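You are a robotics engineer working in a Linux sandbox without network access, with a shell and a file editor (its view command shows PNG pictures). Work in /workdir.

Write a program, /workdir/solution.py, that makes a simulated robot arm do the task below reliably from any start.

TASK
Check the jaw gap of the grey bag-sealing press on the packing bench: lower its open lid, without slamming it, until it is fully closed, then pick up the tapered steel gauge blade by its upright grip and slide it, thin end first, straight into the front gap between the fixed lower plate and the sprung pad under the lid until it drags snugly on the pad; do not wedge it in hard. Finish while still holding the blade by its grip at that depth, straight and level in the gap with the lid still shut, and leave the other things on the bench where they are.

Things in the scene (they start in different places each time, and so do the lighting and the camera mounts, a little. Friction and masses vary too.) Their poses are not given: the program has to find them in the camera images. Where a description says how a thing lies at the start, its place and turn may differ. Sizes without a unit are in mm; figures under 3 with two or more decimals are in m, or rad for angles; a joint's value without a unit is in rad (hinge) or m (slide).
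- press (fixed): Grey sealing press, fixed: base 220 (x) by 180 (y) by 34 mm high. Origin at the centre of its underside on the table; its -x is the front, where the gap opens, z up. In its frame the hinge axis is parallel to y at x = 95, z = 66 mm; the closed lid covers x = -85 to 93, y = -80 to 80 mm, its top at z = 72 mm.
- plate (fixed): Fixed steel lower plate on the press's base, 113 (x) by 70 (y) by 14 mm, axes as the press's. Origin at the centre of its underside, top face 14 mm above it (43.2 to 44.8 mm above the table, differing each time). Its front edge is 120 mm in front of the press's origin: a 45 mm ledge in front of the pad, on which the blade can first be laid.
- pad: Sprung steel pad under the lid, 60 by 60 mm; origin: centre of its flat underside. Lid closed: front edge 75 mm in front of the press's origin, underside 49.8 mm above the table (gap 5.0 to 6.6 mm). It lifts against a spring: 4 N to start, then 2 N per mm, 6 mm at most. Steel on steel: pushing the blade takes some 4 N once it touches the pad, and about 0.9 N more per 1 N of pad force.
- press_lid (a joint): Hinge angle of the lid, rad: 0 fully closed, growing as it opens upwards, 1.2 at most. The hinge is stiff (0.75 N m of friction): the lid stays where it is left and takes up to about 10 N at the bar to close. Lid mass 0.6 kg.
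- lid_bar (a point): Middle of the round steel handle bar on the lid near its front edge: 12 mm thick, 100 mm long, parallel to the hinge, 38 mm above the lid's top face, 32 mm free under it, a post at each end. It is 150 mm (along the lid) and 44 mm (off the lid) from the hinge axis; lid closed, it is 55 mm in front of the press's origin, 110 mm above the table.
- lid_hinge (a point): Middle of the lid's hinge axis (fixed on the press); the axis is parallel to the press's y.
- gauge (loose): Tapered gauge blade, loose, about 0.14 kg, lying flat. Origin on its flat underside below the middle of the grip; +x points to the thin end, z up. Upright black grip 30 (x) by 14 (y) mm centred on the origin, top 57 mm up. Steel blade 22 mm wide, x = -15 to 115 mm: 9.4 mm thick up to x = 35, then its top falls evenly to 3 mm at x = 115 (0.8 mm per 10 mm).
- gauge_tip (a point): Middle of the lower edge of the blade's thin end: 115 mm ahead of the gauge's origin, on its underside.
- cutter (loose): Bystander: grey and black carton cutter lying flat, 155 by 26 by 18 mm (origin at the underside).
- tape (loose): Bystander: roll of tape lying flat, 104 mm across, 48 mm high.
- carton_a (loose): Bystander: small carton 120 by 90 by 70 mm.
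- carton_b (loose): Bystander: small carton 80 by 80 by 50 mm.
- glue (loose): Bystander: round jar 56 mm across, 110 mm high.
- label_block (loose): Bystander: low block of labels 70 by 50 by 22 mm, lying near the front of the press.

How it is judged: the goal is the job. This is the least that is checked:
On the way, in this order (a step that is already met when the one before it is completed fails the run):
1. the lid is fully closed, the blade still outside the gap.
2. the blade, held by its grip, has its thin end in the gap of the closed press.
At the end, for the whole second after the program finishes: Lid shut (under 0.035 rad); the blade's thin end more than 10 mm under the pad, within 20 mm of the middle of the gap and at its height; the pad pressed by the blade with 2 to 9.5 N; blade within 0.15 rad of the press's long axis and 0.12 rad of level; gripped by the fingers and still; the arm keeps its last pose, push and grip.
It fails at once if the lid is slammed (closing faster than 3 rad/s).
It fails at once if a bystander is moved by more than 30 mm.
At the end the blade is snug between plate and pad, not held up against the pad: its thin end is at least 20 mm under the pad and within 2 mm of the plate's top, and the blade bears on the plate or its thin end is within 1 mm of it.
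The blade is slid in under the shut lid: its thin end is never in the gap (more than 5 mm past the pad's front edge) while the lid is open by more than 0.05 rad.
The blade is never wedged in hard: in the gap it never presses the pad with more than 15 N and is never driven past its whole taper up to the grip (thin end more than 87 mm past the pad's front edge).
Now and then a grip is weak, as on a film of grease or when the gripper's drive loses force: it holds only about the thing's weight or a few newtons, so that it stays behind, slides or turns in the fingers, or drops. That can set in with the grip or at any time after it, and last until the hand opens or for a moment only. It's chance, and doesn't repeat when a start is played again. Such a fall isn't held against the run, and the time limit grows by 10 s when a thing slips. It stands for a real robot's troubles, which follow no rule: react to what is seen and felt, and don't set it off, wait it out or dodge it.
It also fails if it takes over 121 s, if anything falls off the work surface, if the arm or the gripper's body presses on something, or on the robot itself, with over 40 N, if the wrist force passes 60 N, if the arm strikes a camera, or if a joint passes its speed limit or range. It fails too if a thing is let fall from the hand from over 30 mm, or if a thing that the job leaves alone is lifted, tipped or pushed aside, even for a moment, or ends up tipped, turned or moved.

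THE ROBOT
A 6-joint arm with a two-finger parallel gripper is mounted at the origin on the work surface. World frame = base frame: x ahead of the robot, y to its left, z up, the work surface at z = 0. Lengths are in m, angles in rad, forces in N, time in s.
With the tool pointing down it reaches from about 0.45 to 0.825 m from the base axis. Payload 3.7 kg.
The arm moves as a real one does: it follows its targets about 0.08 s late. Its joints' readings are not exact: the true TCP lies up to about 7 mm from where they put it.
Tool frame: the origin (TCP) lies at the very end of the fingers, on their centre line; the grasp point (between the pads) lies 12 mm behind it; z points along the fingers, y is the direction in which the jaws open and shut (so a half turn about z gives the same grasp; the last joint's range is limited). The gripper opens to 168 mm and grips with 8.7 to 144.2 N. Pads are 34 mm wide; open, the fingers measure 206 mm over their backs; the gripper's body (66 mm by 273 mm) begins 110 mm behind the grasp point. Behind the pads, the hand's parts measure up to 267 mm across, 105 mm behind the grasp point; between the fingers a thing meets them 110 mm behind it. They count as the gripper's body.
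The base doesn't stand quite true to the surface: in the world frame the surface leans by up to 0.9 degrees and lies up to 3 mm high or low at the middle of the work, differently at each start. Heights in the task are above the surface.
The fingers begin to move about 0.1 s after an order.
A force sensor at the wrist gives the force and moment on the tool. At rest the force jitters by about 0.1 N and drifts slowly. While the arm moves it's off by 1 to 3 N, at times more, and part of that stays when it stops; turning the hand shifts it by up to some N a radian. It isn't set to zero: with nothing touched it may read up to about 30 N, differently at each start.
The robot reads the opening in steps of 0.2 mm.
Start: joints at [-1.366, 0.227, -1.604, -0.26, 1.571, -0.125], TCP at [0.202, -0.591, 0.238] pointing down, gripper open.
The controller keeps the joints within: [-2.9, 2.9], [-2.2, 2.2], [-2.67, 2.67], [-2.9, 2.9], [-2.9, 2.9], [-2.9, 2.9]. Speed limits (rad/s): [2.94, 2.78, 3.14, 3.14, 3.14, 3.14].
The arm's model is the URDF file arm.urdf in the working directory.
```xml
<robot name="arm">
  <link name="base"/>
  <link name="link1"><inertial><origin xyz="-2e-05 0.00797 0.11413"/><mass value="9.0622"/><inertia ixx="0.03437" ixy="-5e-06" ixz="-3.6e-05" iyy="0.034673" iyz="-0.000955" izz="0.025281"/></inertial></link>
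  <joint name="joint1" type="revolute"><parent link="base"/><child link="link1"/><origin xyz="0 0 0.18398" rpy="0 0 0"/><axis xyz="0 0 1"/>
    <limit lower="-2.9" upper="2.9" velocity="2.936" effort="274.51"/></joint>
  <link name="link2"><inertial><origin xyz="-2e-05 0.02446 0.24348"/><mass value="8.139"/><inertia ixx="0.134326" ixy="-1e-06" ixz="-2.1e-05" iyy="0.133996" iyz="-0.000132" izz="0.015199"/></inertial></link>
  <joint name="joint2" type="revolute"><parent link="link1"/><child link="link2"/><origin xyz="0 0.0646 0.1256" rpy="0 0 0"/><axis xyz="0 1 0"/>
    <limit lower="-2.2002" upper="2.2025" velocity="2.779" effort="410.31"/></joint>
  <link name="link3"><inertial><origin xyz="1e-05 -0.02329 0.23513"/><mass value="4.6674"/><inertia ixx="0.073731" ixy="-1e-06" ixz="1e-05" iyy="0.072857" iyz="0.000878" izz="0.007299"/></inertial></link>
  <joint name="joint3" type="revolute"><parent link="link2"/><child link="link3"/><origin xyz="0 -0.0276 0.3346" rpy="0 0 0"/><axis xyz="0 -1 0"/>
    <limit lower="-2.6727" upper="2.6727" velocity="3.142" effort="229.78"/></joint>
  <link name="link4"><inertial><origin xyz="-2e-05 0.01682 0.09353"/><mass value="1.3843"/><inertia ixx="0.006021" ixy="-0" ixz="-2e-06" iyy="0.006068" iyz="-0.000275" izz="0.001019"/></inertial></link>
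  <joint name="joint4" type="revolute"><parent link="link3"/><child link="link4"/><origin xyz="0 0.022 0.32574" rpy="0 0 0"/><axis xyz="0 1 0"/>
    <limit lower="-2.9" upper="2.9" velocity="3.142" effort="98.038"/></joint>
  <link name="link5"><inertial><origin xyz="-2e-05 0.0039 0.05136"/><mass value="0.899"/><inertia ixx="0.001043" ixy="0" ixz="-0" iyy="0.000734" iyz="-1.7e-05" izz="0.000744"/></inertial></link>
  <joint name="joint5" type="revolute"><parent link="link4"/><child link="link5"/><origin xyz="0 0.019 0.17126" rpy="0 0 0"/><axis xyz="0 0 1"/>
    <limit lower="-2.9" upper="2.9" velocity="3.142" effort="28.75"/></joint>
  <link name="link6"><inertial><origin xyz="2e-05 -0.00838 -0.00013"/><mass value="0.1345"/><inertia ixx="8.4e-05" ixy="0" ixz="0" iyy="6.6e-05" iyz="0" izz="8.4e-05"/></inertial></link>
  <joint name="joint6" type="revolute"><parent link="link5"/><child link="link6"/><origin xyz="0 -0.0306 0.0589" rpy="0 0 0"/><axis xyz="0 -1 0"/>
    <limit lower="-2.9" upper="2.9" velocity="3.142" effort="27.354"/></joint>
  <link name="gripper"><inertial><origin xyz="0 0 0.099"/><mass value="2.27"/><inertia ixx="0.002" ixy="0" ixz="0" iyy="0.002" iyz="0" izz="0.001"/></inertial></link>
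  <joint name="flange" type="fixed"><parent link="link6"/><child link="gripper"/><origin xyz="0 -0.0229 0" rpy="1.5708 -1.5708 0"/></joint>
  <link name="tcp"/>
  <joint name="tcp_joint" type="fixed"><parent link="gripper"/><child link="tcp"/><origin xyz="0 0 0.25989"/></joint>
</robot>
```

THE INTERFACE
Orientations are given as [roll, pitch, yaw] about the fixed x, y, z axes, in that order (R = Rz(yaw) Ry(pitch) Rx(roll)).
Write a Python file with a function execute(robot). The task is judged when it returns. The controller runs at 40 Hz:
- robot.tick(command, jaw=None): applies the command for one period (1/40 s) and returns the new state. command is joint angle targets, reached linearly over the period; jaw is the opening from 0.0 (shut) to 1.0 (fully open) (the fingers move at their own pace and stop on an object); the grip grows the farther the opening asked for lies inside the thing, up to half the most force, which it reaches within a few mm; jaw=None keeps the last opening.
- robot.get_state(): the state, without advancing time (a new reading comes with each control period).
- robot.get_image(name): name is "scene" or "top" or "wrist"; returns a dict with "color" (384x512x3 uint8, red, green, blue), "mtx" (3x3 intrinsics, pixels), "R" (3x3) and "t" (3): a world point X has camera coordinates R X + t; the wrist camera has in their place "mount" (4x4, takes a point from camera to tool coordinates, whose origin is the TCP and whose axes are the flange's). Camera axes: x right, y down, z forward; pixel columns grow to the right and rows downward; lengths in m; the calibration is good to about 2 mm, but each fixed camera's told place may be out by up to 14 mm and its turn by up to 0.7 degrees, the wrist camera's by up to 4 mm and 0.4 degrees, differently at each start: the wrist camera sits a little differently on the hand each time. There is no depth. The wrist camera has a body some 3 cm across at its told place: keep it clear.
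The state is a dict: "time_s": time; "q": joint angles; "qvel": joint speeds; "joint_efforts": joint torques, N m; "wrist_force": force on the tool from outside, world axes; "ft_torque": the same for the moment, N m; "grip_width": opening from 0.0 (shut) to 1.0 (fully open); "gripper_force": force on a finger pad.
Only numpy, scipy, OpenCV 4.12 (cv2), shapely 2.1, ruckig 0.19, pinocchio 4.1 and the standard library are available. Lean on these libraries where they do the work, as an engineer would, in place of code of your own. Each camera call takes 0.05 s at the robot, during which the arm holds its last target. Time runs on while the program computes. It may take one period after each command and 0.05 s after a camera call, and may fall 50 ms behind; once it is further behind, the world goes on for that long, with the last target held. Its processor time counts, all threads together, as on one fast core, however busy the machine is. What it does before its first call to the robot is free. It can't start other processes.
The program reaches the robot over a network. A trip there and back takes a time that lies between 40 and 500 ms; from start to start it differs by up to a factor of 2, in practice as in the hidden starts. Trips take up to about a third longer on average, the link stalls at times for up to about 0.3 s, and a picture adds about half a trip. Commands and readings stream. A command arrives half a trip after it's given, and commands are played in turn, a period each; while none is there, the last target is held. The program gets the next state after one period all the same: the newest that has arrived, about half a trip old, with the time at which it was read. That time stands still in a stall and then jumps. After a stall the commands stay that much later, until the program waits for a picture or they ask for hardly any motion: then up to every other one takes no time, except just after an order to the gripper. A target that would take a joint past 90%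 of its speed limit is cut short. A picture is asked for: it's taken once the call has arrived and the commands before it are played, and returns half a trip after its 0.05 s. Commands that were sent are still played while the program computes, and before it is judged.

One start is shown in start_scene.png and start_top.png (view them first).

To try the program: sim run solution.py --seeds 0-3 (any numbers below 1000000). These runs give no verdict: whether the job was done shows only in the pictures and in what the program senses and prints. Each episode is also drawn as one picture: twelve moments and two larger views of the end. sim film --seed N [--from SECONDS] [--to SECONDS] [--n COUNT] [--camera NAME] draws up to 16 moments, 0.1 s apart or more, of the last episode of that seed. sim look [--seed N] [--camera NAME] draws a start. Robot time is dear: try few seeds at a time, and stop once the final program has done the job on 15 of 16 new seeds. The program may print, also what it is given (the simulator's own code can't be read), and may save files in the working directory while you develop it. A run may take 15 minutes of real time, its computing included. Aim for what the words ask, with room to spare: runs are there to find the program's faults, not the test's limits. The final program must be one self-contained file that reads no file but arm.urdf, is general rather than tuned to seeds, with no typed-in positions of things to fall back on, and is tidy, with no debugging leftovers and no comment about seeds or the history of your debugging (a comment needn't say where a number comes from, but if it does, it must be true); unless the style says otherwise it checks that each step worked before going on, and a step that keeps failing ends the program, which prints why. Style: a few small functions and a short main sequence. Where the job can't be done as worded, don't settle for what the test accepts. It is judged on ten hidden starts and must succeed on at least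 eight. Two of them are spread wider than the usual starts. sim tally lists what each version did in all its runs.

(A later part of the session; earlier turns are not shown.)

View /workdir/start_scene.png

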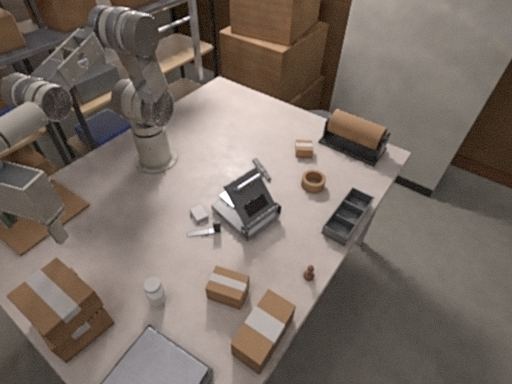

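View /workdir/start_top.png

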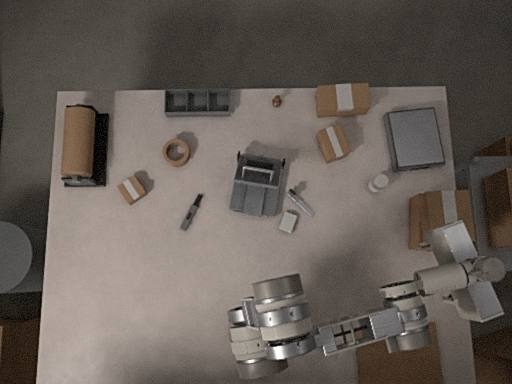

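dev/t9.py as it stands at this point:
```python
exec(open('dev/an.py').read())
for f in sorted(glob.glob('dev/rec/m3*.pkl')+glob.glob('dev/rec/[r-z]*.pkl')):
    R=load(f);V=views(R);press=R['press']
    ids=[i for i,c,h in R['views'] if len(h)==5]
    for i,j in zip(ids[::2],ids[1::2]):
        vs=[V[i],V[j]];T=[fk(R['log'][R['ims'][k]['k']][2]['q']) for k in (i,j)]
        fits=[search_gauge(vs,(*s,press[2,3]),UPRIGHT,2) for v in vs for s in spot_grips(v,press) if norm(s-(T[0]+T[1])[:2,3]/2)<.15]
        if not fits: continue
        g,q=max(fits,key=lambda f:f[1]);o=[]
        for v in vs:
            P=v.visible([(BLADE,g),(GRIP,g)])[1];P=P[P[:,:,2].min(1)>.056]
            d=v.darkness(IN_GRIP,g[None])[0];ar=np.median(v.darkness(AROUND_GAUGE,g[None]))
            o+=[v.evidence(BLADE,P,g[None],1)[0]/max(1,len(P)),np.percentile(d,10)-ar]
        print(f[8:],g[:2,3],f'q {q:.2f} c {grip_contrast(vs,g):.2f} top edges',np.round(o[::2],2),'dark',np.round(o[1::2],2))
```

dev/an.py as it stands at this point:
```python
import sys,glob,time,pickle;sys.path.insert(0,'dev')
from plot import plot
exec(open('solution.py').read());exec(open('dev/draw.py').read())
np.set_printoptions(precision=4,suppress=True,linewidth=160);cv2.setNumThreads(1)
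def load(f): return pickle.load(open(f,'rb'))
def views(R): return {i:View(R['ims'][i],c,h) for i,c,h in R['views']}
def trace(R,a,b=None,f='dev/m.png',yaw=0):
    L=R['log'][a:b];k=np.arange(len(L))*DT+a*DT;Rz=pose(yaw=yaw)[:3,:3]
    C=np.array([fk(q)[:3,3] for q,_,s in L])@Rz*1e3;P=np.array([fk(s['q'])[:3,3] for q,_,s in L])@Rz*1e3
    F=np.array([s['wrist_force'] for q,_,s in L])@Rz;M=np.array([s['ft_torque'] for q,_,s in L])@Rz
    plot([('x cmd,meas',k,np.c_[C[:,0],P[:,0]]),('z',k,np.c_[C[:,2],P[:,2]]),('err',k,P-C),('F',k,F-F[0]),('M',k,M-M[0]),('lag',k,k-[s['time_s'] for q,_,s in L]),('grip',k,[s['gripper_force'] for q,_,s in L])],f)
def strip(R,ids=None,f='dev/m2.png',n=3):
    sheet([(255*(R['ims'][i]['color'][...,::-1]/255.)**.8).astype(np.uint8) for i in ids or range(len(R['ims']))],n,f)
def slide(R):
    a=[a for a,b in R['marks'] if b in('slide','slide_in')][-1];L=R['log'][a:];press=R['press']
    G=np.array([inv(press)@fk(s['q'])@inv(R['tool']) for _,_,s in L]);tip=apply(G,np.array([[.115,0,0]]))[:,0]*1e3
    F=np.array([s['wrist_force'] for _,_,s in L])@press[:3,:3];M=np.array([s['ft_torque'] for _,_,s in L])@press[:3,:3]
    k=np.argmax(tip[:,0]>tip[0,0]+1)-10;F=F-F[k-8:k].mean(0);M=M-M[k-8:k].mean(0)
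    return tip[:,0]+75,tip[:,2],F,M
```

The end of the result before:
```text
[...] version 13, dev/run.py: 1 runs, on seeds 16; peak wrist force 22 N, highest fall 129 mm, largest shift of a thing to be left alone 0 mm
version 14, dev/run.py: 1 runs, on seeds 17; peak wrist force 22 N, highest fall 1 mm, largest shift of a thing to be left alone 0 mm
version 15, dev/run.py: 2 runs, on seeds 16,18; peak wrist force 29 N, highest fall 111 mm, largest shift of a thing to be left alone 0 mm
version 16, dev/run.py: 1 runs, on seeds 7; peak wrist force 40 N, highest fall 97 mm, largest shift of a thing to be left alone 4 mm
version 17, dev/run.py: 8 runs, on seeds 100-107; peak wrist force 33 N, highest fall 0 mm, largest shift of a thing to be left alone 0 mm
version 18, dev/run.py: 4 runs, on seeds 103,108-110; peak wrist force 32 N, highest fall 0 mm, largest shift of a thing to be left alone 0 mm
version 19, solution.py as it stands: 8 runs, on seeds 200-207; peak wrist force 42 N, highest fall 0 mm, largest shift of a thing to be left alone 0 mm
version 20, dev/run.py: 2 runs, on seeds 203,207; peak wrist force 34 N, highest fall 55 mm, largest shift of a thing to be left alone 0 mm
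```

```bash
cd /workdir && sed -n 345,505p solution.py; cat dev/draw.py
```

```bash
cd /workdir && cat > dev/t10.py <<'E'
exec(open('dev/an.py').read())
R=load('dev/rec/v3_04318.pkl');V=views(R);press=R['press']
vs=[V[4],V[5]]
g,q=search_gauge(vs,(0.556,0.22,press[2,3]),UPRIGHT,2);print(q,grip_contrast(vs,g))
ims=[]
for i in (4,5):
    v=V[i];print(v.bench)
    for P in (IN_GRIP,ON_BLADE,AROUND_GAUGE): print(v.darkness(P,g[None])[0].round(2))
    c=v.project(apply(g,np.array([[.04,0,.02]])))[0].astype(int)
    im=R['ims'][i]['color'][...,::-1]
    ims.append(im.copy())
    ims.append(cv2.resize(cv2.getRectSubPix(np.ascontiguousarray(im),(170,128),(float(c[0]),float(c[1]))),(512,384)))
sheet(ims,2,'dev/m2.png')
E
python3 dev/t10.py; python3 dev/t9.py
```

```text


def ik(T, q=None):
    """Joints for a tool pose, near q if given, else with the elbow up; no limits are applied."""
    if q is None:
        bearing = np.arctan2(T[1, 3], T[0, 3])
        q = ik(T, np.array([bearing, 0.2, -1.8, -0.4, np.pi / 2, wrap(bearing - heading(T))]))
        return np.r_[q[:5], wrap(q[5])]
    for _ in range(60):
        error = pin.log6(inv(fk(q)) @ T).vector
        if np.abs(error).max() < 1e-6:
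            return q
        J = pin.computeFrameJacobian(MODEL, DATA, q, TCP)
        step = np.linalg.solve(J.T @ J + 1e-6 * np.eye(6), J.T @ error)
        q = q + step * min(1, 0.3 / np.abs(step).max())
    raise Failed(f"the point {T[:3, 3].round(3)} is out of reach")


def reachable(T):
    """Whether the first five joints can serve this pose, with a margin, clear of the robot's base."""
    try:
        q = ik(T)
    except Failed:
        return False
    body = T @ (0, 0, -0.17, 1)
    return np.all(np.abs(q[:5]) < LIMITS[:5] - 0.02) and q[2] < -0.3 and norm(body[:2]) > 0.3


def within_wrist(T, limit):
    """The turn about the vertical that brings the last joint within the limit at this pose."""
    q = ik(T)[5]
    return q - np.clip(q, -limit, limit)


def ease(seconds):
    """Minimum-jerk progress from 0 to 1, one value per control period."""
    u = np.linspace(0, 1, int(seconds / DT) + 2)[1:]
    return u ** 3 * (10 - 15 * u + 6 * u * u)


class Arm:
    """Streams joint targets and keeps the readings."""

    def __init__(self, robot):
        self.robot = robot
        self.history = [robot.get_state()]
        self.q = np.array(self.state["q"])

    state = property(lambda self: self.history[-1])
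    time = property(lambda self: self.state["time_s"])
    target = property(lambda self: fk(self.q))
    tool = property(lambda self: fk(self.state["q"]))
    opening = property(lambda self: self.state["grip_width"] * STROKE)

    def force(self, count):
        return np.mean([state["wrist_force"] for state in self.history[-count:]], 0)

    def tick(self, q, opening=None):
        if np.any(np.abs(q) > LIMITS):
            raise Failed(f"the joints {q.round(2)} are out of range")
        self.q = q
        state = self.robot.tick(q, None if opening is None else opening / STROKE)
        if state["time_s"] > self.time:
            self.history.append(state)

    def step(self, T):
        self.tick(ik(T, self.q))

    def wait(self, seconds):
        end = self.time + seconds
        while self.time < end:
            self.tick(self.q)

    def settle(self):
        """Hold until the readings show the arm at rest on its target, or for 1.5 s."""
        end = self.time + 1.5
        while self.time < end and (np.abs(self.state["q"] - self.q).max() > 0.002
                                   or np.abs(self.state["qvel"]).max() > 0.01):
            self.tick(self.q)

    def swing(self, T, speed=1.3):
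        """Move in joint space."""
        start, goal = self.q, ik(T)
        if np.any(np.abs(goal) > LIMITS):
            raise Failed(f"the point {T[:3, 3].round(3)} is out of reach")
        span = (np.abs(goal - start) * [1, 1.2, 1, 1, 1, 0.65]).max()
        for u in ease(0.4 + 1.6 * span / speed):
            self.tick(start + u * (goal - start))

    def line(self, T, speed=0.15):
        """Move the tool along a straight line."""
        start = self.target
        turn = pin.log3(T[:3, :3] @ start[:3, :3].T)
        for u in ease(0.35 + max(apart(T, start), 0.3 * norm(turn)) / speed):
            here = shifted(start, u * (T - start)[:3, 3])
            here[:3, :3] = pin.exp3(u * turn) @ start[:3, :3]
            self.step(here)

    def creep(self, direction, distance, lead, bearing=None):
        """Advance slowly, yielding the distance gone and the change in force after each period.

        The target never runs more than `lead` ahead of the reported position, which bounds the
        force of a contact however late it is reported.  With `bearing`, the height gives way so
        as to bear on the surface below with that force.
        """
        self.settle()
        self.wait(0.15)
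        start, rest = self.target, self.force(6)
        ordered, lift, end = 0.0, 0.0, self.time + 3 + 1.2 * distance / lead
        while self.time < end:
            gone, force = (self.tool - start)[:3, 3] @ direction, self.force(2) - rest
            yield gone, force
            if gone > distance - 0.3 * MM:
                return
            step = np.clip(min(gone + lead, distance) - ordered, 0, 8 * MM * DT)
            ordered += step
            if bearing is not None:
                lift = np.clip(lift + step * (force[2] - bearing) / 80, -3 * MM, 3 * MM)
            self.step(shifted(start, ordered * direction + lift * UP))

    def feel(self, direction, distance, lead, limit):
        """Creep until something pushes back with `limit`.  Returns that force, or None."""
        for _, force in self.creep(direction, distance, lead):
            if -force @ direction > limit:
                return -force @ direction
        return None

    def jaws(self, opening):
        """Order an opening, and wait until the fingers are there or have stopped on something."""
        self.tick(self.q, opening)
        end = self.time + 3
        while self.time < end and abs(self.opening - opening) > MM:
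            if opening < self.opening and self.state["gripper_force"] > 5:
                self.wait(0.4)
                return
            self.tick(self.q)

    def look(self, hidden=()):
        self.settle()
        image = self.robot.get_image("wrist")
        self.tick(self.q)
        hand = [apply(self.tool, corners) for corners in hand_boxes(self.opening)]
        return View(image, self.tool @ image["mount"], [*hand, *hidden])

    def look_from_top(self):
        image = self.robot.get_image("top")
        return View(image, inv(np.vstack([np.c_[image["R"], image["t"]], (0, 0, 0, 1)])))


# ---------------------------------------------------------------- the press and its lid

def survey(arm, x, y):
    """Two views from high up, from either side of a place."""
    views = []
    for side in (-0.12, 0.12):
        arm.swing(pose(max(x - 0.09, 0.37), y + side, 0.35, pitch=-0.2) @ DOWN)
        views.append(arm.look())
    return views


def find_press(arm):
def draw(im,view,parts,s=3,crop=True,m=25):
    c=(255*(im['color'][...,::-1]/255.)**.7).astype(np.uint8)
    c=cv2.resize(c,None,fx=s,fy=s,interpolation=cv2.INTER_CUBIC);A=[]
    for pieces,(_,T) in zip(view.visible(parts),parts):
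        if not len(pieces): continue
        uv=(view.project(apply(T,pieces))+.5)*s-.5;A.append(uv.reshape(-1,2))
        for u in uv: cv2.line(c,tuple(np.round(u[0]).astype(int)),tuple(np.round(u[-1]).astype(int)),(0,0,255),1)
    if crop and A:
        A=np.vstack(A);ce=(A.min(0)+A.max(0))/2;r=max(np.ptp(A,axis=0))/2+m*s
        c=cv2.resize(cv2.getRectSubPix(c,(int(2*r),int(2*r)),tuple(map(float,ce))),(500,500),interpolation=cv2.INTER_AREA)
    elif crop: c=cv2.resize(c,(500,500))
    return c
def sheet(L,n=3,f='dev/m.png'):
    L=L+[np.zeros_like(L[0])]*(-len(L)%n)
    cv2.imwrite(f,np.vstack([np.hstack(L[i:i+n]) for i in range(0,len(L),n)]))
```

```text
0.4616412111075528 0.41064134
4.9904327
[0.73 0.87 0.79 0.73 0.81 0.9  0.85 0.91 0.02 0.88 0.93 0.1 ]
[0.5  0.45 0.35 0.35]
[0.   0.07 0.07 0.08 0.07 0.   0.02 0.05 0.05 0.06 0.   0.07]
5.1836543
[0.7  0.92 0.99 0.7  0.94 1.07 0.67 0.68 0.94 0.7  0.7  1.03]
[0.52 0.39 0.32 0.31]
[0.   0.   0.   0.01 0.04 0.   0.01 0.03 0.02 0.06 0.   0.04]
m3_02093.pkl [0.4605 0.2733] q 0.36 c -0.06 top edges [0.2  0.14] dark [0.   0.01]
m3_02093.pkl [ 0.5863 -0.3426] q 0.61 c 0.90 top edges [0.6  0.54] dark [0.63 0.82]
m3_02107.pkl [ 0.495  -0.2654] q 0.39 c 0.02 top edges [0.06 0.17] dark [ 0.07 -0.02]
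m3_02107.pkl [0.6079 0.34  ] q 0.58 c 0.90 top edges [0.61 0.46] dark [0.73 0.63]
m3_03374.pkl [0.5113 0.2314] q 0.28 c -0.34 top edges [0.12 0.12] dark [0.   0.01]
m3_03374.pkl [ 0.6112 -0.1678] q 0.52 c 0.90 top edges [0.41 0.38] dark [0.63 0.7 ]
m3_03374.pkl [ 0.6076 -0.1688] q 0.54 c 0.90 top edges [0.39 0.4 ] dark [0.71 0.65]
r1_00937.pkl [ 0.463  -0.3007] q 0.65 c 0.90 top edges [0.26 0.44] dark [0.72 0.91]
r1_01065.pkl [0.4919 0.276 ] q 0.60 c 0.90 top edges [0.49 0.48] dark [0.66 0.81]
r1_01946.pkl [0.4583 0.212 ] q 0.61 c 0.90 top edges [0.56 0.53] dark [0.91 0.62]
r1_04202.pkl [0.3885 0.0971] q 0.41 c 0.45 top edges [0.24 0.14] dark [0.15 0.34]
v1_00135.pkl [ 0.5679 -0.1795] q 0.56 c 0.79 top edges [0.37 0.49] dark [0.75 0.49]
v1_01333.pkl [0.5669 0.3248] q 0.45 c 0.69 top edges [0.34 0.23] dark [0.51 0.39]
v1_01333.pkl [ 0.4366 -0.311 ] q 0.22 c -0.28 top edges [0.09 0.06] dark [0.34 0.01]
v1_01333.pkl [ 0.4905 -0.3092] q 0.22 c 0.06 top edges [-0.13  0.14] dark [-0.04  0.29]
v1_01333.pkl [0.5652 0.523 ] q 0.21 c 0.38 top edges [0.15 0.24] dark [0.08 0.36]
v1_01366.pkl [ 0.4736 -0.2979] q 0.64 c 0.90 top edges [0.43 0.58] dark [0.61 1.03]
v1_01366.pkl [ 0.4767 -0.2983] q 0.66 c 0.90 top edges [0.45 0.57] dark [0.61 1.01]
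v1_01786.pkl [0.4853 0.2151] q 0.66 c 0.89 top edges [0.39 0.47] dark [0.59 0.69]
v1_01786.pkl [0.4083 0.0222] q 0.42 c 0.40 top edges [0.23 0.33] dark [0.1  0.97]
v1_01809.pkl [ 0.4595 -0.2584] q 0.58 c 0.90 top edges [0.6  0.55] dark [0.7  0.72]
v1_01809.pkl [ 0.4626 -0.2606] q 0.60 c 0.90 top edges [0.58 0.55] dark [0.78 0.68]
v1_02063.pkl [ 0.3938 -0.2784] q 0.61 c 0.90 top edges [0.39 0.42] dark [0.68 0.86]
v1_03167.pkl [ 0.4571 -0.3433] q 0.61 c 0.90 top edges [0.51 0.57] dark [0.8  0.78]
v1_03629.pkl [0.4071 0.3467] q 0.54 c 0.90 top edges [0.42 0.55] dark [0.65 0.63]
v2_00699.pkl [ 0.4328 -0.1475] q 0.56 c 0.90 top edges [0.48 0.21] dark [0.67 0.68]
v2_01468.pkl [0.5739 0.1662] q 0.62 c 0.87 top edges [0.52 0.52] dark [0.57 0.72]
v2_01995.pkl [0.4495 0.1818] q 0.68 c 0.90 top edges [0.56 0.56] dark [0.88 0.83]
v2_03629.pkl [0.4077 0.3469] q 0.54 c 0.90 top edges [0.49 0.54] dark [0.65 0.61]
v3_01062.pkl [0.5406 0.2305] q 0.61 c 0.90 top edges [0.59 0.55] dark [0.74 0.84]
v3_01062.pkl [0.6248 0.2965] q 0.33 c 0.89 top edges [0.19 0.31] dark [0.59 0.81]
v3_01062.pkl [0.3988 0.5811] q -0.01 c 0.00 top edges [-0.16  0.  ] dark [0. 0.]
v3_01062.pkl [ 0.4188 -0.3205] q 0.33 c -0.31 top edges [0.11 0.03] dark [-0.    0.29]
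v3_01062.pkl [0.6264 0.2847] q 0.28 c 0.81 top edges [0.18 0.21] dark [0.61 0.51]
v3_04318.pkl [0.5564 0.2202] q 0.46 c 0.41 top edges [-0.04  0.52] dark [0.11 0.68]
v3_04318.pkl [ 0.694 -0.23 ] q 0.48 c 0.30 top edges [0.43 0.31] dark [0.   0.53]
v3_04318.pkl [ 0.5092 -0.3115] q 0.27 c -0.14 top edges [-0.08  0.33] dark [-0.23  0.08]
v3_04318.pkl [ 0.3482 -0.705 ] q 0.13 c 0.08 top edges [-0.09  0.03] dark [0.   0.66]
```

View /workdir/dev/m2.png

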